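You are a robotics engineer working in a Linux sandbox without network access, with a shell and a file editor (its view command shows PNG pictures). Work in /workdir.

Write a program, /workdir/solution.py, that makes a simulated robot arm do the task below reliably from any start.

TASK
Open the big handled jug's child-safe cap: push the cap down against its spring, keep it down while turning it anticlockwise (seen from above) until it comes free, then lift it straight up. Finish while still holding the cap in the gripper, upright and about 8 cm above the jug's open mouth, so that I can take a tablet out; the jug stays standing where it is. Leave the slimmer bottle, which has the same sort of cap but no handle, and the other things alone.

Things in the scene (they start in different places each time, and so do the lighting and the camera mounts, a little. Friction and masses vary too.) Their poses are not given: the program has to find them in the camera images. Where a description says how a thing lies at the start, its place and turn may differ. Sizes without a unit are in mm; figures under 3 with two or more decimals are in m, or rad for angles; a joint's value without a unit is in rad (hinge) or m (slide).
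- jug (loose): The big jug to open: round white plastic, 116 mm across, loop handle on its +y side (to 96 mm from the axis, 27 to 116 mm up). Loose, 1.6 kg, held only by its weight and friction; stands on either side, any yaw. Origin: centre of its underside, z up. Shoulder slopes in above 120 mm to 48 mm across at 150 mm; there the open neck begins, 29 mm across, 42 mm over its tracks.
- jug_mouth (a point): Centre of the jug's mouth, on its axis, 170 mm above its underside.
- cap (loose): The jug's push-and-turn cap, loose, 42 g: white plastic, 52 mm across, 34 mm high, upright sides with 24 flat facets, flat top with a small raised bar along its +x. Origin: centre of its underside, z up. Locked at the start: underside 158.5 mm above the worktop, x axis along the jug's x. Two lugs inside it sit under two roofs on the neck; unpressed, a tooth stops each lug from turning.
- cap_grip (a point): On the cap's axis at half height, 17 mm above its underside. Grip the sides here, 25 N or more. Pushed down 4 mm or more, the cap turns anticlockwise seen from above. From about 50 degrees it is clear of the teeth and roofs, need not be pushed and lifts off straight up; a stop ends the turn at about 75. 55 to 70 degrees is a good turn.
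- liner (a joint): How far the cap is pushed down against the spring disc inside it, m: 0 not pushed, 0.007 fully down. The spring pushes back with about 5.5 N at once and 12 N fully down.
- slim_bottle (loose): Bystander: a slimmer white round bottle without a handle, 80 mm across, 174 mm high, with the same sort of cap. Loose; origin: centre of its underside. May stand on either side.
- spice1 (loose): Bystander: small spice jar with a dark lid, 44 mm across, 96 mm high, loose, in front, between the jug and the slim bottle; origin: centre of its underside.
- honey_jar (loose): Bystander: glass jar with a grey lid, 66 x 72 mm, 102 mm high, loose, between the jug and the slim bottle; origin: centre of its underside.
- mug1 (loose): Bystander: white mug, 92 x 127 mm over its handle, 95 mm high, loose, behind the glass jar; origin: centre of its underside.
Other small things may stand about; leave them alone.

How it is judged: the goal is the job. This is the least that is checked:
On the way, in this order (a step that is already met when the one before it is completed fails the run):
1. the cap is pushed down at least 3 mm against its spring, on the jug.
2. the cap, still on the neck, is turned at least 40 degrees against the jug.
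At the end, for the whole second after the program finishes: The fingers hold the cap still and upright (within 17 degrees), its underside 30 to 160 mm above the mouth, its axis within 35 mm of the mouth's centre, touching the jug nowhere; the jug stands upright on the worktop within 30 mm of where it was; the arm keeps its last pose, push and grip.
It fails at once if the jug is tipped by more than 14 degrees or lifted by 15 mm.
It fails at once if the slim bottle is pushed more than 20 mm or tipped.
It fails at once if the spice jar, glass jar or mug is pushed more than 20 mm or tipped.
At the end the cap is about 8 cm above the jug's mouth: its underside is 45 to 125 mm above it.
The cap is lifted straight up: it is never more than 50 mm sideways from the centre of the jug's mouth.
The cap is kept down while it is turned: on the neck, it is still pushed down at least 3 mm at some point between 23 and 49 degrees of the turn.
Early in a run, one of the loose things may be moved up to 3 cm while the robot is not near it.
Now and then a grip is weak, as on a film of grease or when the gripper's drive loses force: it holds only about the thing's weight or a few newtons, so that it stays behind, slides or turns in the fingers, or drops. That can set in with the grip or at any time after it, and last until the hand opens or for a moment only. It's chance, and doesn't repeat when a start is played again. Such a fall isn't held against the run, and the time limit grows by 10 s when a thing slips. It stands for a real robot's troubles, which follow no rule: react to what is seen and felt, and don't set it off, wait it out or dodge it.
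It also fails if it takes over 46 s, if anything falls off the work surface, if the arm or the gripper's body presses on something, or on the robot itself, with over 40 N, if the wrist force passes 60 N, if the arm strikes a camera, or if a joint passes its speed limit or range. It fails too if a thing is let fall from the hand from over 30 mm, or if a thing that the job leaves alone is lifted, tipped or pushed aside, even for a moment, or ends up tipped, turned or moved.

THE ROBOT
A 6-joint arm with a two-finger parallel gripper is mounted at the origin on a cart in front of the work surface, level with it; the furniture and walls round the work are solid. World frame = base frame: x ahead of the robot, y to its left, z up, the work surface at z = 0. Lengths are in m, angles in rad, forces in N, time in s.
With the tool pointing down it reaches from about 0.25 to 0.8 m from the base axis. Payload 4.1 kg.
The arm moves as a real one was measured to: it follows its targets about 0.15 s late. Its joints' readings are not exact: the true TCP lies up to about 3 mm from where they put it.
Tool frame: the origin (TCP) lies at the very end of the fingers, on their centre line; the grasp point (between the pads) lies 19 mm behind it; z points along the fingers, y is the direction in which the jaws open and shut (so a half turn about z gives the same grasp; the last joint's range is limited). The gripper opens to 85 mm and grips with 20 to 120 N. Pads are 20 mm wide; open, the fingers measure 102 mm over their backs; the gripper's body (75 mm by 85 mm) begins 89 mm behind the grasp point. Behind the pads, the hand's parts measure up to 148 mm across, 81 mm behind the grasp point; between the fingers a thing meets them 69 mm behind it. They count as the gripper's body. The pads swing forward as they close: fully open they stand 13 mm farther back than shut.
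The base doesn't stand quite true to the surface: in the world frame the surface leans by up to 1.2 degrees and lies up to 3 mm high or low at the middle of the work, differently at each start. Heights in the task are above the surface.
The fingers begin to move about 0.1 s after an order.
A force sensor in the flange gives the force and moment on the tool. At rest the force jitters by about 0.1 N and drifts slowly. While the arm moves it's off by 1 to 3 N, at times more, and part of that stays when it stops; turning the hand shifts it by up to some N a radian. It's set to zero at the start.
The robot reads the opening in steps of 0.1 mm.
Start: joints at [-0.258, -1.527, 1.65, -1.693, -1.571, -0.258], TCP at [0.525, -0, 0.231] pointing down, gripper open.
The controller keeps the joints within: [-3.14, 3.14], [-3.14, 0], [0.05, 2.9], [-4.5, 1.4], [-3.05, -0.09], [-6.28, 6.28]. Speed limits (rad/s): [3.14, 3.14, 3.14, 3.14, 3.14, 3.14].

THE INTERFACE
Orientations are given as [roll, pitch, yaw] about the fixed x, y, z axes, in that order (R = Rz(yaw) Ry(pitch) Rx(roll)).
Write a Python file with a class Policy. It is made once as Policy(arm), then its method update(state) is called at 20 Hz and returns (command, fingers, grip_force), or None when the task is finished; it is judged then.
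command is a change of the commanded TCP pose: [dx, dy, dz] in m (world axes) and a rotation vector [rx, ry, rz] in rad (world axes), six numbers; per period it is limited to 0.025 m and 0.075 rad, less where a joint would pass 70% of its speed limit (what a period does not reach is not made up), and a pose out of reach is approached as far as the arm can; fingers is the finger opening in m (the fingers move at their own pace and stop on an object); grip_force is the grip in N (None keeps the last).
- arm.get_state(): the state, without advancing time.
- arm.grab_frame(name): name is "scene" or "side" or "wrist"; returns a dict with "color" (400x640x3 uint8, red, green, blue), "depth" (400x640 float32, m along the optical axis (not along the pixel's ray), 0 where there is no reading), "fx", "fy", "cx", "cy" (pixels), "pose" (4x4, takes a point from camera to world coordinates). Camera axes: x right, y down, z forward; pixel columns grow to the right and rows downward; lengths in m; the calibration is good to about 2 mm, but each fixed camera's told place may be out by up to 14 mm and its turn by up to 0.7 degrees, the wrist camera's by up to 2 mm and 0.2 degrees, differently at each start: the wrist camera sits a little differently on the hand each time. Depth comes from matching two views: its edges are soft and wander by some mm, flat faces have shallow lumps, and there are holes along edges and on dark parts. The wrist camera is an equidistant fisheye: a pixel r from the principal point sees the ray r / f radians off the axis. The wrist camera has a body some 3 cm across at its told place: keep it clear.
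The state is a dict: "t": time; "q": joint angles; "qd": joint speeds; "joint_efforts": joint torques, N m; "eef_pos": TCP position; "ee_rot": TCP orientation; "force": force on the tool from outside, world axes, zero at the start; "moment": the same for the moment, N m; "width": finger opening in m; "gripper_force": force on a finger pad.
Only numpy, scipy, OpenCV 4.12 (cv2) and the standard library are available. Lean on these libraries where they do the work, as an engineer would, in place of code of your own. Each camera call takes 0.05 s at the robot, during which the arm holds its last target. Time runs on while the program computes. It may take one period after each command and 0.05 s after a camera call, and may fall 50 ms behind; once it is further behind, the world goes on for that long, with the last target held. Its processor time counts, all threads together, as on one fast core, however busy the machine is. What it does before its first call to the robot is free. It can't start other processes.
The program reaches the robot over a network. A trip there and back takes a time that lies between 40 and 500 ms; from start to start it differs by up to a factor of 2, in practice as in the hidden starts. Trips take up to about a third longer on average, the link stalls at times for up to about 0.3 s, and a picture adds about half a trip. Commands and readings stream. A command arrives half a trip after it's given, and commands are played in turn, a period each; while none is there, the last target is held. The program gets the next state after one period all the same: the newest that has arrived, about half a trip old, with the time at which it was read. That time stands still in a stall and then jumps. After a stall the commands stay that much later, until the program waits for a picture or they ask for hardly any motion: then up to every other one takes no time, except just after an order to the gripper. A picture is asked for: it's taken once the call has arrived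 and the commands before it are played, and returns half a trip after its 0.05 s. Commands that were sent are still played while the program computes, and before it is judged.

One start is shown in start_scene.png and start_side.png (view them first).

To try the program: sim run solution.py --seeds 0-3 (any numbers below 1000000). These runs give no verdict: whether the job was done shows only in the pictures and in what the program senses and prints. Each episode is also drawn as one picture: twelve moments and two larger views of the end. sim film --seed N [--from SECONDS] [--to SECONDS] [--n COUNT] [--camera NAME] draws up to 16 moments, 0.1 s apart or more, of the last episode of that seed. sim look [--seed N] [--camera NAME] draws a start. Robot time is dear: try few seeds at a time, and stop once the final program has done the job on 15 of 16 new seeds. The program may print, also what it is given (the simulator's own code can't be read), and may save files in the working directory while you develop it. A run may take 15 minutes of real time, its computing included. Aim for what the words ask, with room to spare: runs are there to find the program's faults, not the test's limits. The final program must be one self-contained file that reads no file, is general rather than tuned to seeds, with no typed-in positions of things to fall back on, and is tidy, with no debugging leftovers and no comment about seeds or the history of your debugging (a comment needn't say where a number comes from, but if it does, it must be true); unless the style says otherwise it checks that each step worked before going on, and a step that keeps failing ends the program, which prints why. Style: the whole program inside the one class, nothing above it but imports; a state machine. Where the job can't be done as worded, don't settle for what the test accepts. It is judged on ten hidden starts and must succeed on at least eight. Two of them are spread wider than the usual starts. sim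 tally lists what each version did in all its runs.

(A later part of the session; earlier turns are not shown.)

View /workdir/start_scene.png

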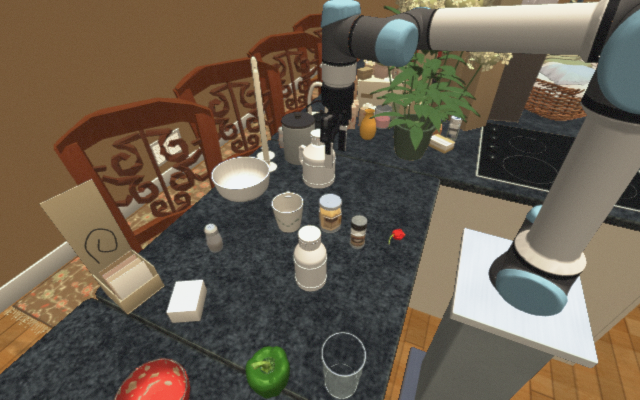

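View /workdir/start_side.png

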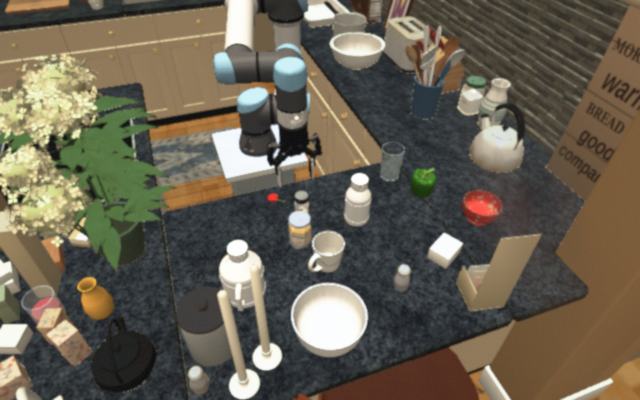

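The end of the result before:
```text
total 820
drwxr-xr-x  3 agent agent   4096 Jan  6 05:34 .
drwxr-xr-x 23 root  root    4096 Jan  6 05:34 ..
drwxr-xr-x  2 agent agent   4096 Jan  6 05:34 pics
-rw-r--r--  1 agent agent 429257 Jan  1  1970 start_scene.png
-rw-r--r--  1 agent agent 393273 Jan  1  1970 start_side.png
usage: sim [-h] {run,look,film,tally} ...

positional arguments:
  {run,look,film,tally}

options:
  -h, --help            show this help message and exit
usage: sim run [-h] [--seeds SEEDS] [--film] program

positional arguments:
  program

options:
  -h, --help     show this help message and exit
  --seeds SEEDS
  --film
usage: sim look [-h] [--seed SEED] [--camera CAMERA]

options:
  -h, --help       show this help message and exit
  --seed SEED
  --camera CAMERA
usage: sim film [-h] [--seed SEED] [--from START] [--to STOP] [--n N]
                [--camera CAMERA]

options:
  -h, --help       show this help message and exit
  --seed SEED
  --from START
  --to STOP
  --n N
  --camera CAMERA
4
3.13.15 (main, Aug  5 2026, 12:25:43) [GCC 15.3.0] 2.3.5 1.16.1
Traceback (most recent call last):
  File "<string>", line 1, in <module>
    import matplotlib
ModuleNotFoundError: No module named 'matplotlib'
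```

```bash
cd /workdir; mkdir -p data; cat > probe.py <<'E'
import numpy as np, pickle, time
class Policy:
    def __init__(s, arm):
        s.arm=arm; s.n=0
    def update(s, st):
        if s.n==0:
            print(st)
            d={}
            for c in ("scene","side","wrist"):
                d[c]=s.arm.grab_frame(c); print(c, s.arm.get_state()['t'], {k:v for k,v in d[c].items() if k not in('color','depth')})
            d['state']=st
            pickle.dump(d,open('/workdir/data/start_%d.pkl'%(int(abs(d['scene']['pose'][0,3])*1e6)),'wb'))
        s.n+=1
        if s.n>2: return None
        return np.zeros(6),0.085,None
E
sim run probe.py --seeds 0-3; ls data pics; sim look --seed 1 --camera wrist; sim look --seed 2
```

```text
seed 0: ran (1.89 s)
  peaks (forces smoothed over 0.04 s; joint_speed as a share of its limit): {'wrist_N': 0.02, 'joint_speed': 0.0}
  printed:
    {'t': 0.0, 'q': array([-0.258108, -1.527108,  1.649616, -1.6932  , -1.5708  , -0.25812 ]), 'qd': array([ 5.65493873e-04, -3.45412092e-04, -1.41688784e-03, -1.63726094e-04,
           -9.80896615e-04, -5.99943854e-06]), 'joint_efforts': array([-2.85467115e-01, -2.47125384e+01, -2.29599347e+01, -2.56472787e+00,
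           -1.96944007e-02,  1.71531834e-02]), 'eef_pos': array([ 5.24980800e-01, -3.48130187e-06,  2.31154939e-01]), 'ee_rot': array([-3.14156957e+00,  1.01808248e-04,  1.20013664e-05]), 'force': array([0., 0., 0.]), 'moment': array([-4.26964389e-05, -6.00752536e-04,  3.63401457e-04]), 'gripper_force': 0.0, 'width': 0.085412}
    scene 0.125 {'fx': 320.79139036026453, 'fy': 320.79139036026453, 'cx': 320.37309097352517, 'cy': 204.45254409144266, 'pose': array([[-0.92725341, -0.23366763,  0.29257572,  0.26703116],
           [-0.37385814,  0.62110062, -0.68881355,  0.62928852],
           [-0.02076553, -0.74808653, -0.66327621,  0.69886474],
           [ 0.        ,  0.        ,  0.        ,  1.        ]])}
    side 0.2667 {'fx': 442.24585397692294, 'fy': 442.24585397692294, 'cx': 318.1178979377645, 'cy': 201.1942861813924, 'pose': array([[ 3.27039898e-01,  6.61344576e-01, -6.75032041e-01,
             1.41287858e+00],
           [ 9.45010412e-01, -2.29230871e-01,  2.33256358e-01,
            -2.67320150e-01],
           [-4.75355404e-04, -7.14196443e-01, -6.99945151e-01,
             1.04695958e+00],
           [ 0.00000000e+00,  0.00000000e+00,  0.00000000e+00,
             1.00000000e+00]])}
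    wrist 0.425 {'fx': 309.70691628693146, 'fy': 309.70691628693146, 'cx': 316.45990786943906, 'cy': 197.02068445091444, 'pose': array([[-4.05441318e-04, -9.61814565e-01, -2.73701624e-01,
             6.06863303e-01],
           [-9.99999912e-01,  3.61546676e-04,  2.10815057e-04,
             2.15798815e-03],
           [-1.03809080e-04,  2.73701685e-01, -9.61814627e-01,
             4.18781507e-01],
           [ 0.00000000e+00,  0.00000000e+00,  0.00000000e+00,
             1.00000000e+00]])}
seed 1: ran (1.83 s)
  peaks (forces smoothed over 0.04 s; joint_speed as a share of its limit): {'wrist_N': 0.03, 'joint_speed': 0.0}
  printed:
    {'t': 0.0, 'q': array([-0.258096, -1.527096,  1.649604, -1.693212, -1.5708  , -0.258096]), 'qd': array([-0.00033795, -0.00013243, -0.00011006, -0.00062119,  0.0016391 ,
            0.00111978]), 'joint_efforts': array([ -0.0800669 , -24.25626606, -22.99004012,  -2.57938226,
             0.05471757,   0.03993202]), 'eef_pos': array([5.24989306e-01, 5.72977215e-07, 2.31155915e-01]), 'ee_rot': array([-3.14157264e+00,  9.02062690e-05,  1.07225873e-09]), 'force': array([0., 0., 0.]), 'moment': array([0.00696306, 0.00464177, 0.00262376]), 'gripper_force': 0.0, 'width': 0.085412}
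    scene 0.1083 {'fx': 320.79139036026453, 'fy': 320.79139036026453, 'cx': 320.37309097352517, 'cy': 204.45254409144266, 'pose': array([[-0.90175867, -0.29284644,  0.31791863,  0.29778466],
           [-0.43213917,  0.59493271, -0.67772473,  0.65850425],
           [ 0.00932908, -0.74852925, -0.66303615,  0.68803592],
           [ 0.        ,  0.        ,  0.        ,  1.        ]])}
    side 0.2417 {'fx': 442.24585397692294, 'fy': 442.24585397692294, 'cx': 318.1178979377645, 'cy': 201.1942861813924, 'pose': array([[ 0.31079233,  0.66669594, -0.67743978,  1.4479681 ],
           [ 0.95032775, -0.23063118,  0.20901297, -0.25031438],
           [-0.01689064, -0.70874945, -0.70525806,  1.0576421 ],
           [ 0.        ,  0.        ,  0.        ,  1.        ]])}
    wrist 0.375 {'fx': 309.70691628693146, 'fy': 309.70691628693146, 'cx': 316.45990786943906, 'cy': 197.02068445091444, 'pose': array([[-4.05153498e-04, -9.61814571e-01, -2.73701603e-01,
             6.06863363e-01],
           [-9.99999913e-01,  3.61239433e-04,  2.10843167e-04,
             2.15993149e-03],
           [-1.03920218e-04,  2.73701665e-01, -9.61814633e-01,
             4.18778827e-01],
           [ 0.00000000e+00,  0.00000000e+00,  0.00000000e+00,
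             1.00000000e+00]])}
seed 2: ran (1.9 s)
  peaks (forces smoothed over 0.04 s; joint_speed as a share of its limit): {'wrist_N': 0.02, 'joint_speed': 0.0}
  printed:
    {'t': 0.0, 'q': array([-0.258084, -1.527096,  1.649604, -1.6932  , -1.570812, -0.258084]), 'qd': array([-0.0002066 , -0.00032254,  0.0005965 ,  0.00046191,  0.00048448,
           -0.00088545]), 'joint_efforts': array([-3.27833013e-01, -2.49287161e+01, -2.29481279e+01, -2.56043287e+00,
           -2.19886185e-02, -3.08488734e-02]), 'eef_pos': array([5.24984781e-01, 4.23812017e-06, 2.31154716e-01]), 'ee_rot': array([-3.14158118e+00,  1.04871820e-04,  1.41916634e-09]), 'force': array([0., 0., 0.]), 'moment': array([-0.00010689,  0.00101158,  0.00076283]), 'gripper_force': 0.0, 'width': 0.085412}
    scene 0.1167 {'fx': 320.79139036026453, 'fy': 320.79139036026453, 'cx': 320.37309097352517, 'cy': 204.45254409144266, 'pose': array([[-0.9087203 , -0.27354376,  0.3152796 ,  0.25711656],
           [-0.4173019 ,  0.61220936, -0.67160913,  0.63355495],
           [-0.00930263, -0.74187163, -0.6704774 ,  0.69681207],
           [ 0.        ,  0.        ,  0.        ,  1.        ]])}
    side 0.275 {'fx': 442.24585397692294, 'fy': 442.24585397692294, 'cx': 318.1178979377645, 'cy': 201.1942861813924, 'pose': array([[ 0.34936073,  0.66874346, -0.65629967,  1.43385605],
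           [ 0.93694118, -0.24230695,  0.25185028, -0.26642594],
           [ 0.00939725, -0.70290079, -0.71122582,  1.06695059],
           [ 0.        ,  0.        ,  0.        ,  1.        ]])}
    wrist 0.4333 {'fx': 309.70691628693146, 'fy': 309.70691628693146, 'cx': 316.45990786943906, 'cy': 197.02068445091444, 'pose': array([[-4.05115719e-04, -9.61814575e-01, -2.73701588e-01,
             6.06865499e-01],
           [-9.99999913e-01,  3.61209797e-04,  2.10809286e-04,
             2.16076713e-03],
           [-1.03895748e-04,  2.73701649e-01, -9.61814637e-01,
             4.18776450e-01],
           [ 0.00000000e+00,  0.00000000e+00,  0.00000000e+00,
             1.00000000e+00]])}
seed 3: ran (1.88 s)
  peaks (forces smoothed over 0.04 s; joint_speed as a share of its limit): {'wrist_N': 0.02, 'joint_speed': 0.0}
  printed:
    {'t': 0.0, 'q': array([-0.258096, -1.527096,  1.649592, -1.6932  , -1.570776, -0.258096]), 'qd': array([-6.10889418e-04,  5.09670735e-04, -5.24969634e-05,  7.02503661e-05,
           -4.14261684e-04, -3.22628356e-04]), 'joint_efforts': array([ 1.73857004e-02, -2.57195879e+01, -2.28790905e+01, -2.48196518e+00,
            4.37810704e-03, -6.16319063e-03]), 'eef_pos': array([5.24991752e-01, 7.58562874e-06, 2.31160584e-01]), 'ee_rot': array([-3.14154943e+00,  8.40805070e-05,  8.78583650e-10]), 'force': array([0., 0., 0.]), 'moment': array([-0.00548163,  0.00085857,  0.00417879]), 'gripper_force': 0.0, 'width': 0.085412}
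    scene 0.1167 {'fx': 320.79139036026453, 'fy': 320.79139036026453, 'cx': 320.37309097352517, 'cy': 204.45254409144266, 'pose': array([[-0.90191265, -0.27936076,  0.3294103 ,  0.25796914],
           [-0.43190226,  0.58993681, -0.68222796,  0.65267335],
           [-0.00374354, -0.75758308, -0.65272801,  0.69062389],
           [ 0.        ,  0.        ,  0.        ,  1.        ]])}
    side 0.2583 {'fx': 442.24585397692294, 'fy': 442.24585397692294, 'cx': 318.1178979377645, 'cy': 201.1942861813924, 'pose': array([[ 0.33615176,  0.69853126, -0.63170886,  1.39064861],
           [ 0.94156137, -0.23391202,  0.24237851, -0.25666983],
           [ 0.02154467, -0.67626862, -0.73633999,  1.07968722],
           [ 0.        ,  0.        ,  0.        ,  1.        ]])}
    wrist 0.4083 {'fx': 309.70691628693146, 'fy': 309.70691628693146, 'cx': 316.45990786943906, 'cy': 197.02068445091444, 'pose': array([[-4.05069433e-04, -9.61814574e-01, -2.73701592e-01,
             6.06864502e-01],
           [-9.99999913e-01,  3.61173347e-04,  2.10768261e-04,
             2.15879981e-03],
           [-1.03866265e-04,  2.73701653e-01, -9.61814636e-01,
             4.18779728e-01],
           [ 0.00000000e+00,  0.00000000e+00,  0.00000000e+00,
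             1.00000000e+00]])}
seed 0 drawn, picture: /workdir/pics/film_4_0.png
seed 1 drawn, picture: /workdir/pics/film_4_1.png
seed 2 drawn, picture: /workdir/pics/film_4_2.png
seed 3 drawn, picture: /workdir/pics/film_4_3.png
4 run
data:
start_257116.pkl
start_257969.pkl
start_267031.pkl
start_297784.pkl

pics:
film_4_0.png
film_4_1.png
film_4_2.png
film_4_3.png
picture: /workdir/pics/look_1.png
picture: /workdir/pics/look_2.png
```

```bash
cd /workdir; cat > viz.py <<'E'
import numpy as np, cv2, pickle, glob
def cloud(f, fish=False):
    v,u=np.mgrid[:400,:640]; x=(u-f['cx'])/f['fx']; y=(v-f['cy'])/f['fy']
    if fish:
        r=np.hypot(x,y)+1e-9; k=np.tan(r)/r; x=x*k;y=y*k
    d=f['depth']; P=np.stack([x*d,y*d,d],-1)
    return P@f['pose'][:3,:3].T+f['pose'][:3,3], d>0
def hcol(z,ok,lo=-0.02,hi=0.3):
    im=cv2.applyColorMap((np.clip((z-lo)/(hi-lo),0,1)*255).astype(np.uint8),cv2.COLORMAP_TURBO); im[~ok]=0; return im
if __name__=='__main__':
  for i,fn in enumerate(sorted(glob.glob('data/start*'))):
    d=pickle.load(open(fn,'rb')); rows=[]
    for c in ('scene','side','wrist'):
        P,ok=cloud(d[c],c=='wrist')
        rows.append(np.hstack([d[c]['color'][...,::-1],hcol(P[...,2],ok)]))
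    cv2.imwrite('pics/s%d.png'%i,np.vstack(rows))
E
python3 viz.py
```

View /workdir/pics/s0.png

View /workdir/pics/s3.png

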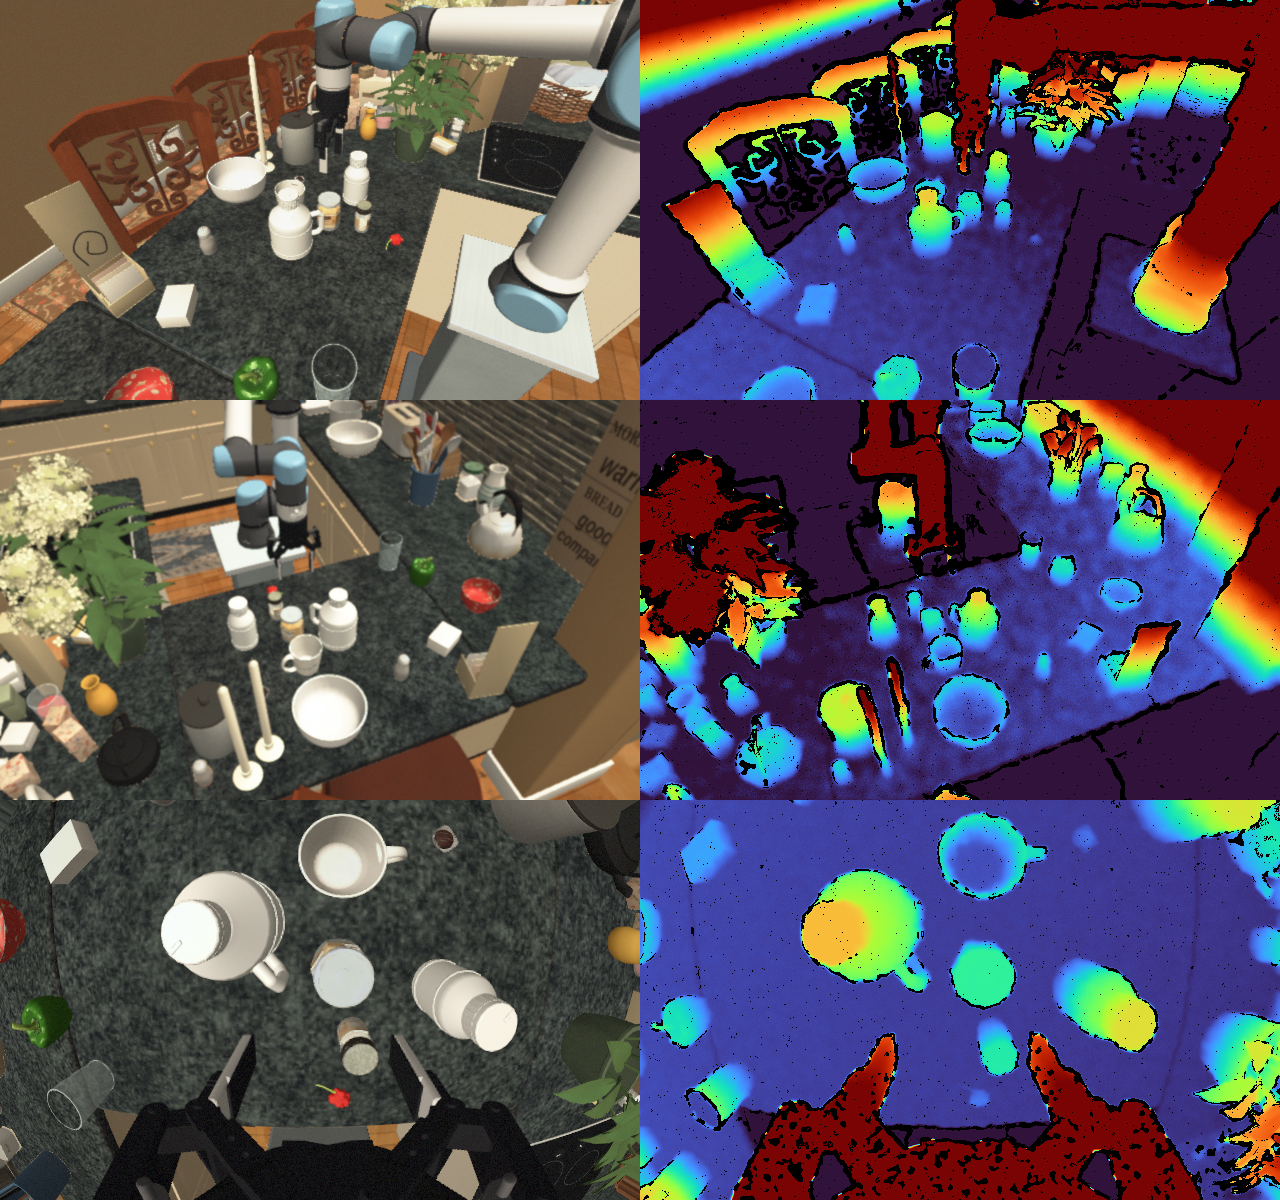

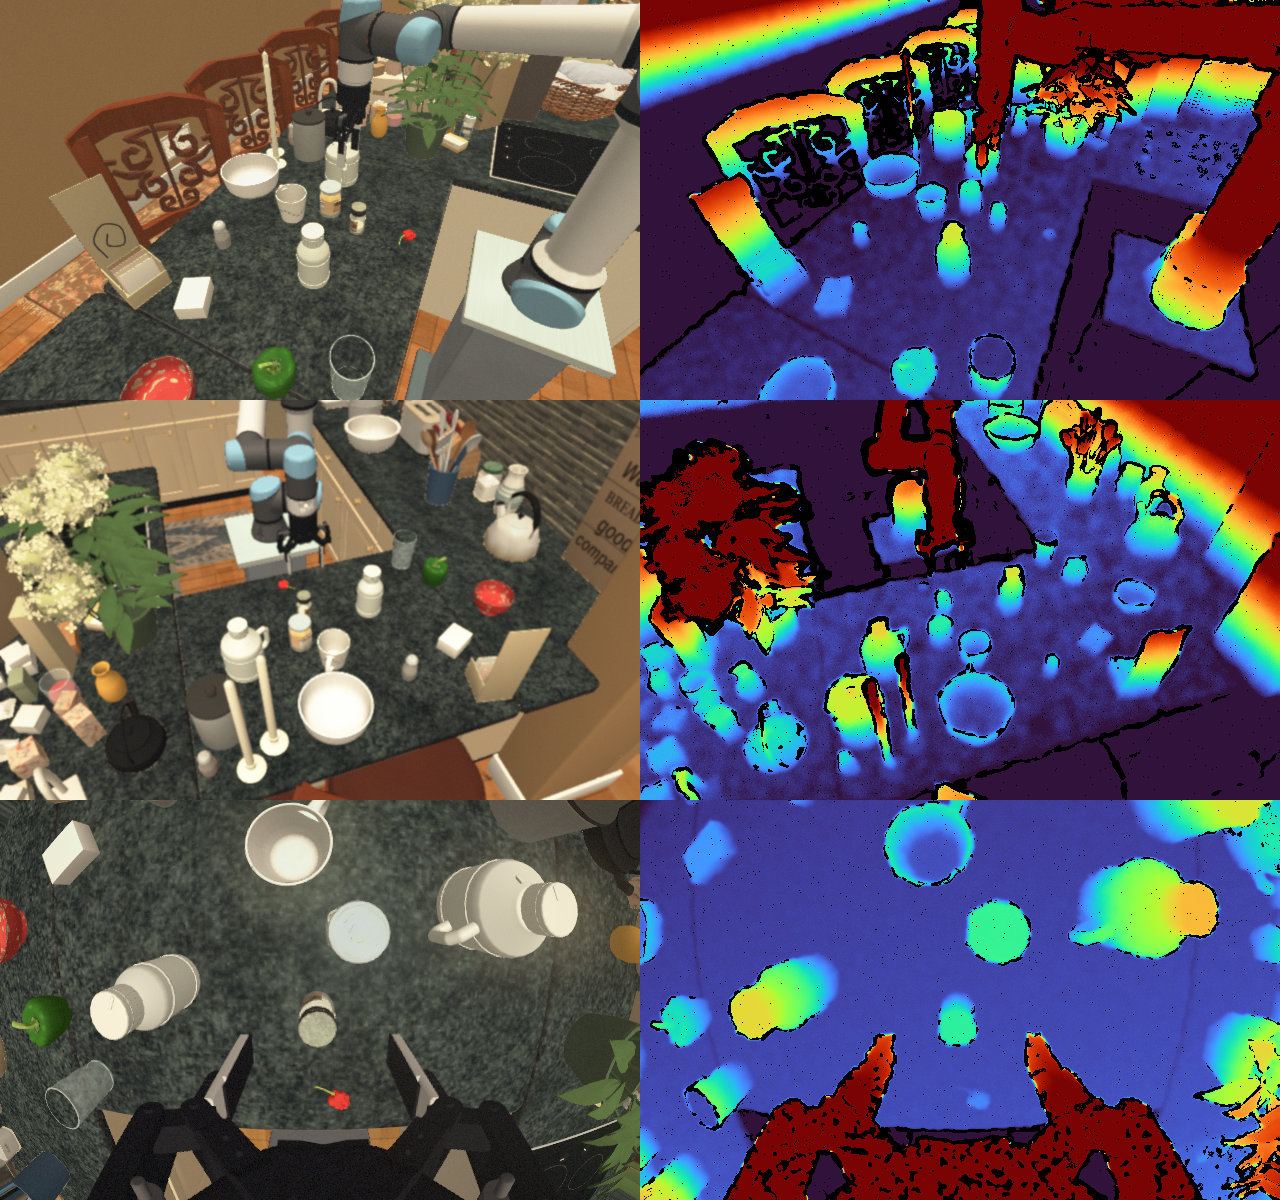

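```bash
cd /workdir; cat > top.py <<'E'
from viz import *
ims=[]
for i,fn in enumerate(sorted(glob.glob('data/start*'))):
    d=pickle.load(open(fn,'rb'))
    H=np.full((500,600),-1.0)
    for c in ('scene','side','wrist'):
        P,ok=cloud(d[c],c=='wrist'); P=P[ok]
        if c=='wrist':
            m=(abs(P[:,2])<0.02)&(P[:,0]>.35)&(abs(P[:,1])<.35); Q=P[m]
            for k in range(5):
                A=np.c_[Q[:,0]-.55,Q[:,1],np.ones(len(Q))]; co=np.linalg.lstsq(A,Q[:,2],rcond=None)[0]; r=Q[:,2]-A@co; Q=Q[abs(r)<2.5*r.std()]
            print(fn,np.degrees(co[:2]),co[2],r.std())
        r=((1.1-P[:,0])/0.002).astype(int); cc=((0.6-P[:,1])/0.002).astype(int)
        m=(r>=0)&(r<500)&(cc>=0)&(cc<600)
        np.maximum.at(H,(r[m],cc[m]),P[m,2])
    im=hcol(H,H>-1,-0.02,0.6)
    for k in range(0,600,50): im[:,k]=im[:,k]//2+60; im[min(k,499)]=im[min(k,499)]//2+60
    ims.append(im)
cv2.imwrite('pics/top.png',np.vstack([np.hstack(ims[:2]),np.hstack(ims[2:])]))
E
python3 top.py
```

View /workdir/pics/top.png

```text
data/start_257116.pkl [0.17691421 0.48239114] -0.0007531835583112572 0.0008812144065080202
data/start_257969.pkl [1.06270758 0.19932536] -0.0038972382271536057 0.0008852011963293027
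data/start_267031.pkl [-0.07425422  0.57232597] 0.0020311647557599718 0.000863308472537356
data/start_297784.pkl [-1.01341726 -0.24913349] 0.0023332614857964964 0.0008577646634318825
```

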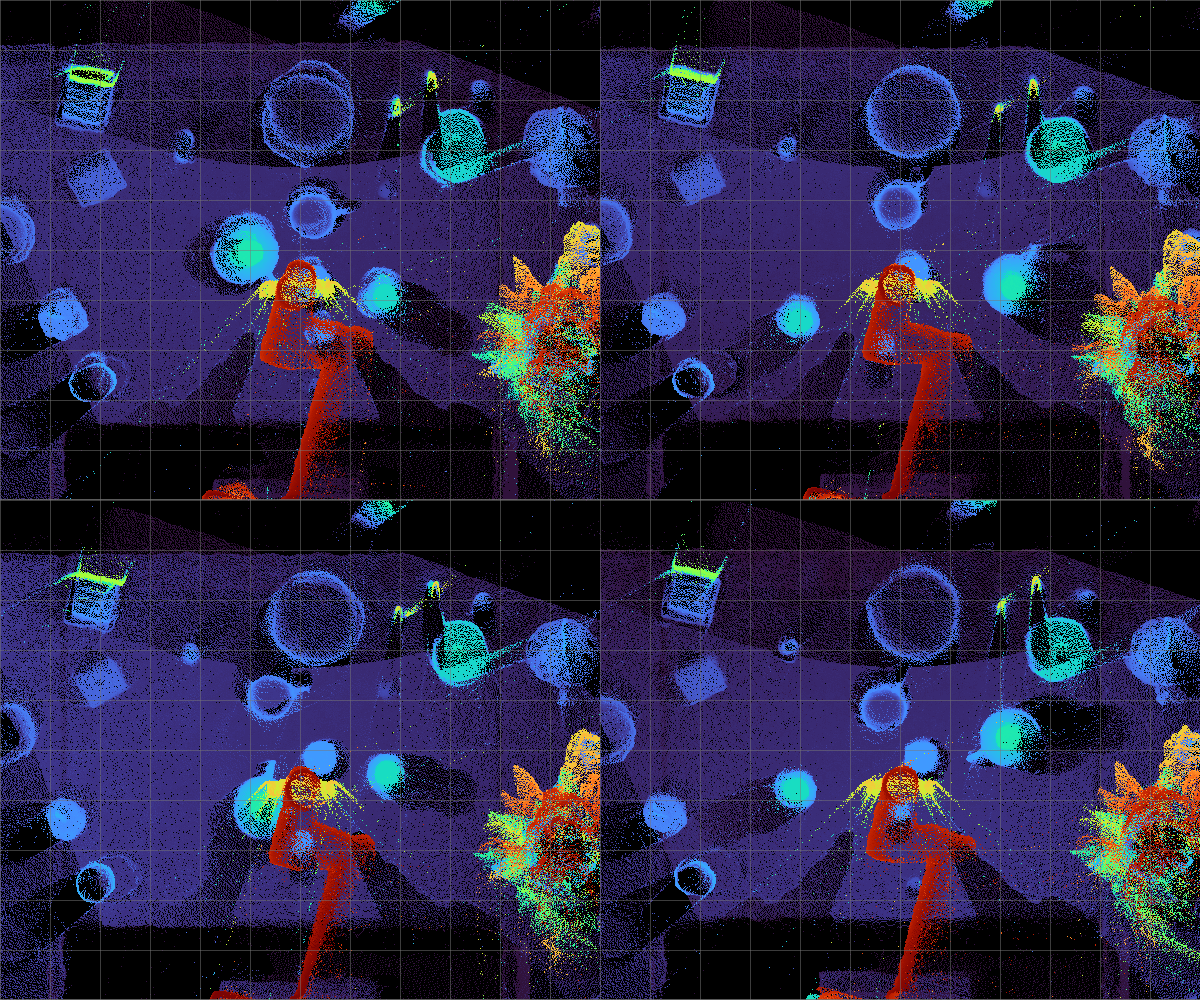

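```bash
cd /workdir; cat > explore.py <<'E'
import numpy as np, pickle, cv2
from scipy.spatial.transform import Rotation as R
def cloud(f):
    v,u=np.mgrid[:400,:640]; x=(u-f['cx'])/f['fx']; y=(v-f['cy'])/f['fy']
    r=np.hypot(x,y)+1e-9; k=np.tan(r)/r; x=x*k;y=y*k
    d=f['depth']; P=np.stack([x*d,y*d,d],-1)
    return P@f['pose'][:3,:3].T+f['pose'][:3,3], d>0
def find(f):
    P,ok=cloud(f); Q=P[ok][::7]; Q=Q[(abs(Q[:,2])<0.02)&(Q[:,0]>.35)&(abs(Q[:,1])<.35)]
    for k in range(5):
        A=np.c_[Q[:,:2],np.ones(len(Q))]; co=np.linalg.lstsq(A,Q[:,2],rcond=None)[0]; r=Q[:,2]-A@co; Q=Q[abs(r)<2.5*r.std()]
    h=P[...,2]-P[...,:2]@co[:2]-co[2]
    n,lab,stt,_=cv2.connectedComponentsWithStats((ok&(abs(h-.1925)<.006)).astype(np.uint8))
    i=1+np.argmax(stt[1:,4]); p=P[lab==i]
    hull=cv2.convexHull((p[:,:2]*1000).astype(np.float32)); m=cv2.moments(hull)
    c=np.array([m['m10']/m['m00']/1000,m['m01']/m['m00']/1000,np.median(p[:,2])])
    print('cap',c.round(4),'dia',2*np.sqrt(m['m00']/np.pi),'h',np.median(h[lab==i]),'plane',np.degrees(co[:2]),co[2]+co[:2]@c[:2])
    n=np.array([-co[0],-co[1],1]); return c,n/np.linalg.norm(n)
class Policy:
    def __init__(s, arm):
        s.arm=arm; s.st=arm.get_state(); s.p=s.st['eef_pos'].copy(); s.r=R.from_euler('xyz',s.st['ee_rot']); s.w=.085; s.g=s.run(); s.log=[]; s.fr={}; s.ph=''; s.n=np.array([0,0,1.])
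    def rot(s,yaw):
        return R.from_rotvec(np.cross([0,0,1],s.n))*R.from_euler('xyz',[np.pi,0,yaw])
    def move(s,p,yaw,T,wait=.5,lin=False):
        n=int(T*20); dp=p-s.p; r=s.rot(yaw); dr=(r*s.r.inv()).as_rotvec()
        u=np.linspace(0,1,n+1); u=u if lin else u*u*(3-2*u)
        for d in np.diff(u):
            s.p=s.p+dp*d; yield np.r_[dp*d,dr*d]
        s.r=r
        for i in range(int(wait*20)): yield np.zeros(6)
    def pic(s,k):
        f=s.arm.grab_frame('wrist'); f['st']=s.arm.get_state(); s.fr[k]=f; return f
    def run(s):
        c,s.n=find(s.pic('start')); n=s.n; y0=-.5
        yield from s.move(c+n*.04-.082*np.array([np.cos(y0),np.sin(y0),0]),y0,1.5)
        c,_=find(s.pic('over'))
        yield from s.move(c+n*.02,y0,1)
        find(s.pic('hover'))
        s.ph='desc'; yield from s.move(c-n*.033,y0,1)
        find(s.pic('down'))
        s.ph='close'; s.w=0.06; yield from s.move(s.p,y0,.2)
        s.w=0.0; yield from s.move(s.p,y0,.6)
        find(s.pic('grip'))
        s.ph='push'; p0=s.p.copy(); f0=s.st['force'][2]
        for k in range(9):
            yield from s.move(s.p-n*.001,y0,.1,.4)
            if s.st['force'][2]-f0>15: break
        s.ph='back'; yield from s.move(s.p+n*.0015,y0,.1,.4)
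        s.pic('pushed')
        s.ph='turn'; yield from s.move(s.p,y0+1.08,2.)
        s.pic('turned')
        s.ph='ease'; yield from s.move(p0+n*.004,y0+1.08,1.,lin=True)
        if s.st['force'][2]-f0>-7:
            s.ph='lift'; yield from s.move(p0+n*.0915,y0+1.08,2.)
        s.pic('end')
        for k in ('scene','side'): s.fr[k]=s.arm.grab_frame(k)
        pickle.dump((s.fr,s.log),open('/workdir/data/ex_%d.pkl'%(s.fr['scene']['pose'][0,3]*1e6),'wb'))
    def update(s, st):
        s.st=st; s.log.append((s.ph,s.p.copy(),st))
        c=next(s.g,None)
        return None if c is None else (c,s.w,50)
E
sim run explore.py --seeds 1-2
cat > showlog.py <<'E'
import pickle,sys,numpy as np
np.set_printoptions(suppress=True,linewidth=200)
fr,log=pickle.load(open(sys.argv[1],'rb'))
for i,(ph,p,s) in enumerate(log):
    if ph and i%int(sys.argv[2])==0: print(ph,'%.2f'%s['t'],'cz %.1f'%(p[2]*1e3),((s['eef_pos']-p)*1e3).round(1),'yaw %.1f'%np.degrees(s['ee_rot'][2]),s['force'].round(1),s['moment'].round(2),'%.1f %.1f'%(s['width']*1e3,s['gripper_force']))
E
python3 showlog.py data/ex_297784.pkl 2
```

```text
seed 1: ran (20.95 s)
  peaks (forces smoothed over 0.04 s; joint_speed as a share of its limit): {'wrist_N': 17.89, 'joint_speed': 0.25}
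  printed:
    cap [ 0.6248 -0.2179  0.1934] dia 49.40721496310877 h 0.19146845222382292 plane [-1.00504881 -0.25398029] 0.001960885072868967
    cap [ 0.6246 -0.2197  0.1931] dia 48.96953324880447 h 0.19155659845113698 plane [-1.03424312 -0.22590435] 0.0015628874549126499
    cap [ 0.6247 -0.2206  0.1932] dia 49.64951475050773 h 0.19156889154395745 plane [-1.02336243 -0.23969294] 0.0016520421183256404
    cap [ 0.6248 -0.2201  0.1929] dia 50.99162559006217 h 0.19153928334087933 plane [-1.02839288 -0.2358034 ] 0.0013757445623818216
    cap [ 0.6247 -0.2203  0.1929] dia 55.68374117799107 h 0.19153579458500156 plane [-1.03015694 -0.23106553] 0.0013785355563960718
seed 2: ran (21.21 s)
  peaks (forces smoothed over 0.04 s; joint_speed as a share of its limit): {'wrist_N': 29.04, 'joint_speed': 0.25}
  printed:
    cap [0.5938 0.1004 0.1923] dia 50.31396477294926 h 0.19209273954241166 plane [0.18068393 0.4792153 ] 0.0001867905702017626
    cap [0.5943 0.1023 0.1931] dia 49.512231097932684 h 0.1921274763748217 plane [0.20058145 0.51523465] 0.0009952019102641178
    cap [0.5944 0.102  0.193 ] dia 50.489853898106105 h 0.19212378540261002 plane [0.19319409 0.50143769] 0.0008914955263581554
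    cap [0.5941 0.1027 0.193 ] dia 51.282573570600725 h 0.19216661003374352 plane [0.20353708 0.50487855] 0.0008213424501475049
    cap [0.5932 0.1011 0.1926] dia 56.27458198100673 h 0.19182336860722646 plane [0.18162084 0.49968223] 0.0007817092492541358
seed 1 drawn, picture: /workdir/pics/film_6_1.png
seed 2 drawn, picture: /workdir/pics/film_6_2.png
2 run
desc 3.99 cz 211.6 [0.  0.  1.5] yaw -28.7 [-2.1 -0.2 -0.1] [ 0.01 -0.02 -0.03] 85.0 0.0
desc 4.09 cz 207.6 [0.1 0.  5.1] yaw -28.7 [-2.1  0.1 -0.2] [ 0.01 -0.   -0.03] 85.0 0.0
desc 4.19 cz 201.7 [ 0.2 -0.   9.2] yaw -28.7 [-2.2 -0.8  0.4] [-0.   -0.02 -0.03] 85.0 0.0
desc 4.29 cz 194.5 [ 0.3 -0.  12.6] yaw -28.7 [-1.9 -0.4  0.8] [ 0.   -0.02 -0.03] 85.0 0.0
desc 4.39 cz 186.6 [ 0.3  0.  14.7] yaw -28.7 [-2.1 -0.8  1. ] [-0.   -0.02 -0.03] 85.0 0.0
desc 4.49 cz 178.8 [ 0.3  0.  15.6] yaw -28.7 [-1.8 -0.3  0.7] [-0.   -0.02 -0.02] 85.0 0.0
desc 4.59 cz 171.6 [ 0.3  0.  15.2] yaw -28.7 [-2.  -1.   0.7] [-0.01 -0.02 -0.03] 85.0 0.0
desc 4.69 cz 165.6 [ 0.3  0.  13.4] yaw -28.7 [-1.5 -1.2 -0.1] [-0.01 -0.02 -0.03] 85.0 0.0
desc 4.79 cz 161.6 [ 0.2  0.  10.5] yaw -28.7 [-2.  -0.7  0.6] [ 0.   -0.02 -0.02] 85.0 0.0
desc 4.89 cz 160.1 [0.1 0.  6.2] yaw -28.7 [-1.8 -0.7  0.2] [-0.   -0.03 -0.04] 85.0 0.0
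desc 4.99 cz 160.1 [0.  0.  2.4] yaw -28.7 [-2.1 -1.2  0.4] [-0.   -0.03 -0.03] 85.0 0.0
desc 5.09 cz 160.1 [-0.   0.   0.6] yaw -28.7 [-2.1 -0.6  0.5] [-0.01 -0.03 -0.03] 85.0 0.0
desc 5.19 cz 160.1 [-0.  -0.   0.2] yaw -28.7 [-1.9 -0.6  0.9] [-0.01 -0.03 -0.03] 85.0 0.0
desc 5.29 cz 160.1 [-0. -0.  0.] yaw -28.7 [-2.1 -0.4  0.7] [-0.01 -0.03 -0.03] 85.0 0.0
desc 5.39 cz 160.1 [-0.  0.  0.] yaw -28.7 [-1.9 -0.3  0.6] [-0.   -0.02 -0.02] 85.0 0.0
close 5.62 cz 160.1 [-0. -0.  0.] yaw -28.7 [-1.8 -0.4  0.7] [-0.   -0.03 -0.03] 85.0 0.0
close 5.72 cz 160.1 [ 0. -0.  0.] yaw -28.7 [-1.9 -0.5  0.6] [-0.01 -0.03 -0.03] 80.3 0.0
close 5.83 cz 160.1 [-0. -0.  0.] yaw -28.7 [-1.7 -0.8  0.8] [-0.   -0.04 -0.03] 65.4 0.0
close 5.92 cz 160.1 [-0.  0.  0.] yaw -28.7 [-1.9 -0.5  0.6] [-0.   -0.03 -0.03] 60.0 0.0
close 6.03 cz 160.1 [ 0. -0.  0.] yaw -28.7 [-2.  -0.5  0.4] [-0.   -0.02 -0.02] 60.0 0.0
close 6.12 cz 160.1 [-0. -0. -0.] yaw -28.7 [-1.7 -0.5  0.7] [-0.01 -0.03 -0.02] 60.0 0.0
close 6.22 cz 160.1 [-0.  0. -0.] yaw -28.7 [-1.7 -0.4  0.8] [-0.01 -0.02 -0.03] 60.0 0.0
close 6.33 cz 160.1 [0. 0. 0.] yaw -28.7 [-1.7 -0.5  0.8] [-0.01 -0.02 -0.03] 60.0 0.0
close 6.42 cz 160.1 [0. 0. 0.] yaw -28.7 [-1.7 -0.4  0.8] [-0.01 -0.04 -0.03] 55.3 0.0
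close 6.53 cz 160.1 [ 0.1 -0.1  0.4] yaw -28.7 [-2.4 -0.4  5.9] [ 0.12  0.31 -0.04] 48.9 55.1
close 6.62 cz 160.1 [ 0.2 -0.1  0.5] yaw -28.7 [-2.4  0.3  5.8] [ 0.11  0.29 -0.03] 48.9 55.1
close 6.72 cz 160.1 [ 0.1 -0.   0.4] yaw -28.6 [-1.7 -0.9  0.3] [ 0.   -0.02 -0.03] 51.2 12.1
close 6.83 cz 160.1 [-0. -0.  0.] yaw -28.7 [-1.8 -0.7  0.9] [-0.03 -0.   -0.03] 51.6 6.0
close 6.92 cz 160.1 [-0.  0.  0.] yaw -28.7 [-1.7 -0.6  0.6] [-0.02  0.01 -0.03] 51.6 6.0
close 7.03 cz 160.1 [-0. -0.  0.] yaw -28.7 [-2.  -0.6  0.7] [-0.03  0.   -0.02] 51.6 6.0
close 7.12 cz 160.1 [ 0. -0.  0.] yaw -28.7 [-1.7 -0.7  0.9] [-0.04  0.02 -0.02] 51.6 7.2
close 7.22 cz 160.1 [ 0. -0.  0.] yaw -28.7 [-1.6 -0.8  0.8] [-0.05  0.01 -0.01] 51.6 7.2
close 7.33 cz 160.1 [ 0. -0.  0.] yaw -28.7 [-1.6 -0.7  0.7] [-0.03  0.01 -0.02] 51.6 7.2
push 7.56 cz 159.1 [ 0. -0.  1.] yaw -28.7 [-1.7 -0.8  0.7] [-0.04  0.02 -0.01] 51.6 7.2
push 7.66 cz 159.1 [ 0.  -0.1  0.8] yaw -28.7 [-2.3 -1.3  1.3] [-0.15  0.04 -0.02] 51.6 7.2
push 7.76 cz 159.1 [-0.  -0.1  0.3] yaw -28.7 [-1.8 -1.6  1.1] [-0.19  0.06 -0.01] 51.5 7.2
push 7.85 cz 159.1 [-0.  -0.1  0.2] yaw -28.7 [-2.  -1.2  1.3] [-0.2   0.08 -0.  ] 51.5 7.2
push 7.96 cz 159.1 [-0.  -0.1  0.1] yaw -28.7 [-2.  -1.5  0.9] [-0.2   0.08 -0.  ] 51.5 7.2
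push 8.06 cz 158.1 [ 0.  -0.1  1.1] yaw -28.7 [-2.1 -1.2  1.5] [-0.19  0.08 -0.01] 51.5 7.2
push 8.16 cz 158.1 [ 0.  -0.1  0.8] yaw -28.7 [-1.6 -1.1  1.2] [-0.21  0.07 -0.01] 51.5 7.2
push 8.26 cz 158.1 [-0.  -0.1  0.3] yaw -28.7 [-2.1 -1.5  1.2] [-0.22  0.08 -0.01] 51.5 7.3
push 8.36 cz 158.1 [-0.  -0.1  0.1] yaw -28.7 [-1.9 -1.6  1.1] [-0.22  0.09 -0.01] 51.5 7.3
push 8.46 cz 158.1 [-0.  -0.1  0.1] yaw -28.7 [-2.3 -1.4  1.4] [-0.21  0.1  -0.01] 51.5 7.4
push 8.56 cz 157.1 [-0.  -0.1  1.1] yaw -28.7 [-2.2 -1.7  1.2] [-0.21  0.1  -0.  ] 51.5 7.4
push 8.66 cz 157.1 [ 0.  -0.1  0.8] yaw -28.7 [-2.4 -1.4  1.2] [-0.22  0.1  -0.01] 51.5 7.4
push 8.76 cz 157.1 [-0.  -0.1  0.3] yaw -28.7 [-2.1 -1.3  1.3] [-0.23  0.09 -0.01] 51.5 7.5
push 8.86 cz 157.1 [-0.  -0.1  0.2] yaw -28.7 [-2.5 -1.4  1.2] [-0.22  0.1  -0.01] 51.5 7.5
push 8.96 cz 157.1 [-0.  -0.1  0.1] yaw -28.7 [-2.5 -1.2  1.2] [-0.21  0.11 -0.01] 51.5 7.5
push 9.06 cz 156.1 [ 0.  -0.1  1.1] yaw -28.7 [-2.6 -1.3  1.3] [-0.21  0.11 -0.02] 51.5 7.5
push 9.16 cz 156.1 [ 0.  -0.1  0.8] yaw -28.7 [-2.3 -1.5  1.6] [-0.23  0.09 -0.01] 51.5 7.6
push 9.26 cz 156.1 [-0.  -0.1  0.3] yaw -28.7 [-2.3 -1.2  1.5] [-0.22  0.09 -0.  ] 51.5 7.7
push 9.36 cz 156.1 [-0.  -0.1  0.1] yaw -28.7 [-2.4 -1.3  1.2] [-0.21  0.1  -0.01] 51.5 7.7
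push 9.46 cz 156.1 [-0.  -0.1  0.1] yaw -28.7 [-2.3 -1.3  1. ] [-0.2   0.1  -0.01] 51.5 7.7
push 9.56 cz 155.1 [-0.  -0.1  1.1] yaw -28.7 [-2.1 -1.3  1.5] [-0.21  0.11 -0.  ] 51.5 7.7
push 9.66 cz 155.1 [ 0.  -0.1  0.8] yaw -28.7 [-2.6 -1.5  1.6] [-0.22  0.09 -0.01] 51.6 7.3
push 9.76 cz 155.1 [-0.  -0.1  0.3] yaw -28.7 [-2.4 -1.3  1.5] [-0.22  0.09 -0.  ] 51.6 7.2
push 9.86 cz 155.1 [-0.  -0.1  0.1] yaw -28.7 [-2.6 -1.2  1.4] [-0.21  0.11 -0.01] 51.6 7.2
push 9.96 cz 155.1 [-0.  -0.1  0.1] yaw -28.7 [-2.6 -1.4  1.6] [-0.21  0.11 -0.01] 51.6 7.2
push 10.06 cz 154.1 [ 0.  -0.1  1.1] yaw -28.7 [-2.6 -1.3  1.3] [-0.21  0.12 -0.01] 51.6 7.2
push 10.16 cz 154.1 [ 0.  -0.1  0.8] yaw -28.7 [-2.4 -1.6  1.5] [-0.22  0.1  -0.02] 51.6 7.2
push 10.26 cz 154.1 [-0.  -0.1  0.3] yaw -28.7 [-2.1 -1.3  1.1] [-0.22  0.09 -0.01] 51.6 7.2
push 10.36 cz 154.1 [-0.  -0.1  0.1] yaw -28.7 [-2.4 -1.3  1.2] [-0.21  0.09 -0.01] 51.6 7.2
push 10.46 cz 154.1 [-0.  -0.1  0.1] yaw -28.7 [-2.4 -1.2  1.2] [-0.2   0.1  -0.01] 51.6 7.2
push 10.56 cz 153.1 [-0.  -0.1  1.1] yaw -28.7 [-2.2 -1.4  1.2] [-0.21  0.11 -0.  ] 51.6 7.2
push 10.66 cz 153.1 [ 0.  -0.1  0.8] yaw -28.7 [-2.3 -1.3  1.5] [-0.21  0.1  -0.01] 51.6 7.2
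push 10.76 cz 153.1 [-0.  -0.1  0.3] yaw -28.7 [-2.4 -1.5  0.9] [-0.22  0.08 -0.  ] 51.6 7.2
push 10.86 cz 153.1 [-0.  -0.1  0.2] yaw -28.7 [-1.9 -1.3  1.3] [-0.21  0.09 -0.01] 51.6 7.2
push 10.96 cz 153.1 [-0.  -0.1  0.1] yaw -28.7 [-1.9 -1.1  1.3] [-0.21  0.1  -0.01] 51.6 7.2
push 11.06 cz 152.1 [-0.  -0.1  1.1] yaw -28.7 [-2.1 -1.5  1.2] [-0.2   0.11 -0.01] 51.6 7.2
push 11.16 cz 152.1 [ 0.  -0.1  0.8] yaw -28.7 [-2.  -1.4  0.9] [-0.21  0.09 -0.01] 51.6 7.2
push 11.26 cz 152.1 [-0.  -0.1  0.3] yaw -28.7 [-2.  -1.5  1.3] [-0.21  0.08 -0.01] 51.6 7.2
push 11.36 cz 152.1 [-0.  -0.1  0.2] yaw -28.7 [-2.1 -1.6  1.3] [-0.2   0.09 -0.01] 51.6 7.2
push 11.46 cz 152.1 [-0.  -0.1  0.1] yaw -28.7 [-2.2 -1.5  1.3] [-0.2   0.1  -0.01] 51.6 7.2
push 11.56 cz 151.1 [ 0.  -0.1  1.1] yaw -28.7 [-2.  -1.7  1.1] [-0.2   0.1  -0.02] 51.6 7.2
push 11.66 cz 151.1 [ 0.  -0.1  0.8] yaw -28.7 [-2.1 -1.9  1.3] [-0.21  0.08 -0.02] 51.6 7.2
push 11.76 cz 151.1 [-0.  -0.1  0.3] yaw -28.7 [-2.  -1.5  1. ] [-0.2   0.09 -0.02] 51.6 7.2
push 11.86 cz 151.1 [-0.  -0.1  0.1] yaw -28.7 [-2.3 -1.6  1.1] [-0.2   0.1  -0.01] 51.6 7.2
push 11.96 cz 151.1 [-0.  -0.1  0.1] yaw -28.7 [-2.3 -1.7  1.1] [-0.19  0.1  -0.01] 51.6 7.2
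back 12.06 cz 152.6 [-0.1 -0.1 -1.4] yaw -28.7 [-2.3 -1.6  1.2] [-0.2   0.1  -0.01] 51.6 7.2
back 12.16 cz 152.6 [-0.1 -0.1 -1.1] yaw -28.7 [-1.8 -1.4 -0.5] [-0.16  0.04 -0.01] 51.6 7.1
back 12.26 cz 152.6 [-0.1 -0.  -0.4] yaw -28.7 [-2.2 -0.8 -0.2] [-0.11  0.04 -0.02] 51.6 7.0
back 12.35 cz 152.6 [-0.  -0.  -0.1] yaw -28.7 [-1.9 -1.4 -0.3] [-0.11  0.02 -0.01] 51.6 6.9
back 12.46 cz 152.6 [-0.  -0.  -0.1] yaw -28.7 [-2.2 -1.4 -0.3] [-0.12  0.01 -0.02] 51.6 6.9
turn 12.69 cz 152.6 [-0.  -0.  -0.1] yaw -28.7 [-2.1 -1.  -0. ] [-0.11  0.01 -0.01] 51.6 6.9
turn 12.79 cz 152.6 [-0.  -0.  -0.1] yaw -28.5 [-2.2 -1.1 -0.2] [-0.12  0.01 -0.03] 51.6 6.9
turn 12.89 cz 152.6 [-0. -0. -0.] yaw -28.0 [-1.5 -1.  -0.3] [-0.04 -0.01 -0.03] 51.6 6.9
turn 12.99 cz 152.6 [-0.  0. -0.] yaw -26.7 [-1.3 -1.2 -0.1] [ 0.   -0.02 -0.03] 51.6 6.9
turn 13.09 cz 152.6 [-0.  0. -0.] yaw -24.7 [-1.4  0.1 -0.5] [ 0.01 -0.02 -0.02] 51.6 6.9
turn 13.19 cz 152.6 [-0.  0. -0.] yaw -22.1 [-1.8 -0.3 -0.1] [ 0.05  0.02 -0.03] 51.6 6.8
turn 13.29 cz 152.6 [-0. -0. -0.] yaw -18.9 [-0.9 -0.2  0.2] [-0.05 -0.   -0.07] 51.6 8.0
turn 13.39 cz 152.6 [-0.  -0.1  0. ] yaw -15.2 [-1.2 -0.4 -0. ] [-0.14  0.02 -0.05] 51.6 10.5
turn 13.49 cz 152.6 [-0.  -0.1  0. ] yaw -11.2 [-1.1 -0.6  0.2] [-0.03 -0.01 -0.01] 51.9 6.3
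turn 13.59 cz 152.6 [-0. -0.  0.] yaw -6.9 [-0.6 -0.7  0. ] [ 0.04  0.05 -0.02] 51.9 3.3
turn 13.69 cz 152.6 [-0. -0. -0.] yaw -2.4 [ 0.2 -0.4 -0.3] [-0.09 -0.   -0.03] 51.7 7.4
turn 13.79 cz 152.6 [-0.  -0.1  0. ] yaw 2.2 [ 0.8 -0.3 -0.2] [-0.13 -0.03  0.  ] 51.7 8.5
turn 13.89 cz 152.6 [-0.  -0.1  0. ] yaw 6.8 [ 0.6 -0.4 -0.3] [-0.09 -0.03  0.  ] 51.7 7.3
turn 13.99 cz 152.6 [ 0.  -0.1  0. ] yaw 11.3 [ 1.7 -0.3  0.2] [-0.25 -0.07 -0.02] 51.7 7.7
turn 14.09 cz 152.6 [ 0.  -0.2  0.1] yaw 15.6 [ 1.4 -0.   0.4] [-0.36 -0.11 -0.  ] 51.7 8.5
turn 14.19 cz 152.6 [ 0.  -0.1  0. ] yaw 19.6 [2.2 0.5 1. ] [-0.14 -0.08  0.03] 51.7 6.6
turn 14.29 cz 152.6 [ 0.  -0.2  0.1] yaw 23.3 [1.6 0.8 0.4] [-0.36 -0.17  0.  ] 51.7 5.5
turn 14.39 cz 152.6 [ 0.1 -0.3  0.1] yaw 26.5 [ 2.2 -0.4  0.2] [-0.57 -0.29 -0.02] 51.7 7.7
turn 14.49 cz 152.6 [ 0.1 -0.3  0.1] yaw 29.2 [2.6 0.1 0.1] [-0.66 -0.37  0.  ] 51.7 9.4
turn 14.59 cz 152.6 [ 0.1 -0.3  0.1] yaw 31.2 [ 2.5  1.2 -0.2] [-0.38 -0.24  0.02] 51.9 7.2
turn 14.69 cz 152.6 [ 0.1 -0.2  0.1] yaw 32.4 [ 2.7  0.4 -0.1] [-0.46 -0.3   0.03] 51.9 6.6
turn 14.79 cz 152.6 [ 0.1 -0.2  0.1] yaw 33.0 [2.9 0.4 0.1] [-0.46 -0.31  0.04] 51.9 6.2
turn 14.89 cz 152.6 [ 0.1 -0.3  0.1] yaw 33.2 [ 2.8  0.7 -0.2] [-0.48 -0.33  0.03] 51.9 6.1
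turn 14.99 cz 152.6 [ 0.1 -0.2  0.1] yaw 33.2 [2.7 0.9 0. ] [-0.48 -0.33  0.04] 51.9 6.0
turn 15.09 cz 152.6 [ 0.1 -0.2  0.1] yaw 33.2 [2.6 0.6 0.4] [-0.46 -0.31  0.04] 51.7 7.2
ease 15.32 cz 153.8 [ 0.1 -0.2 -1. ] yaw 33.2 [2.8 0.6 0.1] [-0.48 -0.32  0.03] 51.7 7.2
ease 15.43 cz 154.9 [-0.  -0.2 -1.9] yaw 33.2 [ 2.9  0.4 -0.5] [-0.48 -0.34  0.05] 51.7 7.2
ease 15.53 cz 156.1 [-0.  -0.2 -2.2] yaw 33.2 [ 2.4  0.8 -0.9] [-0.45 -0.29  0.05] 51.7 7.2
ease 15.62 cz 157.2 [-0.  -0.2 -2.3] yaw 33.2 [ 2.3  0.6 -1.2] [-0.42 -0.25  0.05] 51.7 7.2
ease 15.72 cz 158.4 [-0.  -0.2 -2.3] yaw 33.2 [ 2.2  0.7 -1.1] [-0.41 -0.23  0.06] 51.6 7.2
ease 15.82 cz 159.5 [-0.  -0.2 -2.3] yaw 33.2 [ 2.1  1.3 -1.4] [-0.38 -0.22  0.06] 51.6 7.2
ease 15.93 cz 160.7 [-0.  -0.2 -2.3] yaw 33.2 [ 1.9  1.4 -1.3] [-0.33 -0.19  0.06] 51.6 7.2
ease 16.02 cz 161.8 [-0.  -0.2 -2.3] yaw 33.2 [ 1.8  1.3 -0.8] [-0.29 -0.21  0.04] 51.6 7.2
ease 16.12 cz 163.0 [-0.  -0.1 -2.3] yaw 33.2 [ 2.   1.1 -1.1] [-0.28 -0.23  0.05] 51.5 7.2
ease 16.23 cz 164.1 [-0.  -0.1 -2.3] yaw 33.2 [ 1.8  1.4 -0.9] [-0.27 -0.22  0.04] 51.5 7.2
ease 16.32 cz 164.1 [ 0.  -0.1 -1.2] yaw 33.2 [ 2.5  1.5 -1. ] [-0.26 -0.21  0.05] 51.5 7.2
ease 16.43 cz 164.1 [ 0.  -0.1 -0.4] yaw 33.2 [ 2.3  1.  -1.1] [-0.25 -0.2   0.04] 51.5 7.2
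ease 16.52 cz 164.1 [ 0.  -0.1 -0.1] yaw 33.2 [ 2.2  1.2 -1.4] [-0.28 -0.22  0.04] 51.5 7.2
ease 16.62 cz 164.1 [ 0.  -0.1 -0. ] yaw 33.2 [ 2.3  1.2 -1.1] [-0.3  -0.24  0.05] 51.5 7.2
ease 16.73 cz 164.1 [ 0.  -0.1 -0. ] yaw 33.2 [ 2.1  1.2 -1. ] [-0.3  -0.25  0.05] 51.5 7.2
lift 16.82 cz 164.8 [ 0.  -0.1 -0.7] yaw 33.2 [ 2.1  1.  -1. ] [-0.3  -0.26  0.04] 51.5 7.2
lift 16.93 cz 166.6 [-0.  -0.1 -2.3] yaw 33.2 [ 2.2  1.1 -1.2] [-0.31 -0.25  0.03] 51.5 7.2
lift 17.02 cz 169.4 [-0.1 -0.1 -4.4] yaw 33.2 [ 2.   1.2 -1.1] [-0.27 -0.21  0.04] 51.5 7.2
lift 17.12 cz 173.2 [-0.1 -0.1 -6.6] yaw 33.2 [ 2.3  1.4 -1.4] [-0.27 -0.22  0.04] 51.5 7.2
lift 17.23 cz 177.8 [-0.2 -0.1 -8.1] yaw 33.2 [ 1.6  1.7 -1.9] [-0.27 -0.08  0.04] 48.1 58.6
lift 17.32 cz 183.0 [ -1.    0.5 -11.4] yaw 33.2 [  1.4   2.1 -19.8] [ 0.02 -0.08  0.02] 48.1 57.0
lift 17.43 cz 188.8 [ -1.1   0.4 -13. ] yaw 33.2 [  0.8   1.9 -18.7] [-0.06  0.09  0.03] 48.1 57.0
lift 17.52 cz 194.9 [ -1.    0.4 -13.9] yaw 33.2 [  1.9   2.3 -18.1] [ 0.06 -0.16  0.02] 48.1 57.0
lift 17.62 cz 201.3 [ -1.    0.4 -14.6] yaw 33.2 [  1.1   2.5 -18.1] [-0.02 -0.09  0.04] 48.1 57.0
lift 17.73 cz 207.9 [ -1.    0.4 -15.1] yaw 33.2 [  1.5   3.1 -18.1] [-0.09  0.02  0.04] 48.1 57.0
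lift 17.82 cz 214.4 [ -1.    0.4 -15.2] yaw 33.2 [  1.8   2.6 -18.2] [ 0.01 -0.14  0.03] 48.1 57.0
lift 17.93 cz 220.8 [ -0.9   0.4 -15.2] yaw 33.2 [  1.5   2.4 -18. ] [ 0.02 -0.06  0.03] 48.1 57.0
lift 18.02 cz 227.0 [ -0.9   0.3 -14.8] yaw 33.2 [  1.4   2.5 -18.1] [-0.01  0.    0.03] 48.1 57.0
lift 18.12 cz 232.7 [ -0.9   0.3 -14.2] yaw 33.2 [  1.7   2.  -17.6] [-0.   -0.12  0.02] 48.1 57.0
lift 18.23 cz 237.9 [ -0.8   0.3 -13.3] yaw 33.2 [  1.1   1.8 -17.5] [-0.03 -0.09  0.02] 48.1 57.0
lift 18.32 cz 242.5 [ -0.8   0.3 -12.1] yaw 33.2 [  1.4   2.2 -17.7] [-0.04 -0.03  0.03] 48.1 57.0
lift 18.42 cz 246.3 [ -0.8   0.3 -11.1] yaw 33.2 [  1.3   2.1 -17.8] [ 0.02 -0.07  0.03] 48.1 57.0
lift 18.52 cz 249.2 [-0.7  0.3 -9.4] yaw 33.2 [  1.4   2.5 -17.4] [ 0.02 -0.06  0.04] 48.1 57.0
lift 18.62 cz 251.0 [-0.7  0.3 -7.1] yaw 33.2 [  1.3   1.8 -18. ] [-0.03 -0.04  0.02] 48.1 57.0
lift 18.73 cz 251.6 [-0.6  0.3 -4.9] yaw 33.2 [  1.6   1.7 -17.7] [-0.03 -0.09  0.02] 48.1 57.0
lift 18.82 cz 251.6 [-0.6  0.3 -3.1] yaw 33.2 [  1.7   2.  -17.6] [-0.03 -0.07  0.02] 48.1 57.0
lift 18.93 cz 251.6 [-0.6  0.3 -2.3] yaw 33.2 [  1.6   2.1 -17.7] [-0.01 -0.05  0.02] 48.1 57.0
lift 19.02 cz 251.6 [-0.6  0.3 -2.1] yaw 33.2 [  1.4   1.9 -17.7] [ 0.   -0.07  0.02] 48.1 57.0
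lift 19.12 cz 251.6 [-0.6  0.4 -2.1] yaw 33.2 [  1.1   1.7 -18.2] [-0.01 -0.06  0.03] 48.1 57.0
lift 19.23 cz 251.6 [-0.6  0.3 -2.1] yaw 33.2 [  1.5   1.7 -18.1] [-0.03 -0.07  0.02] 48.1 57.0
```

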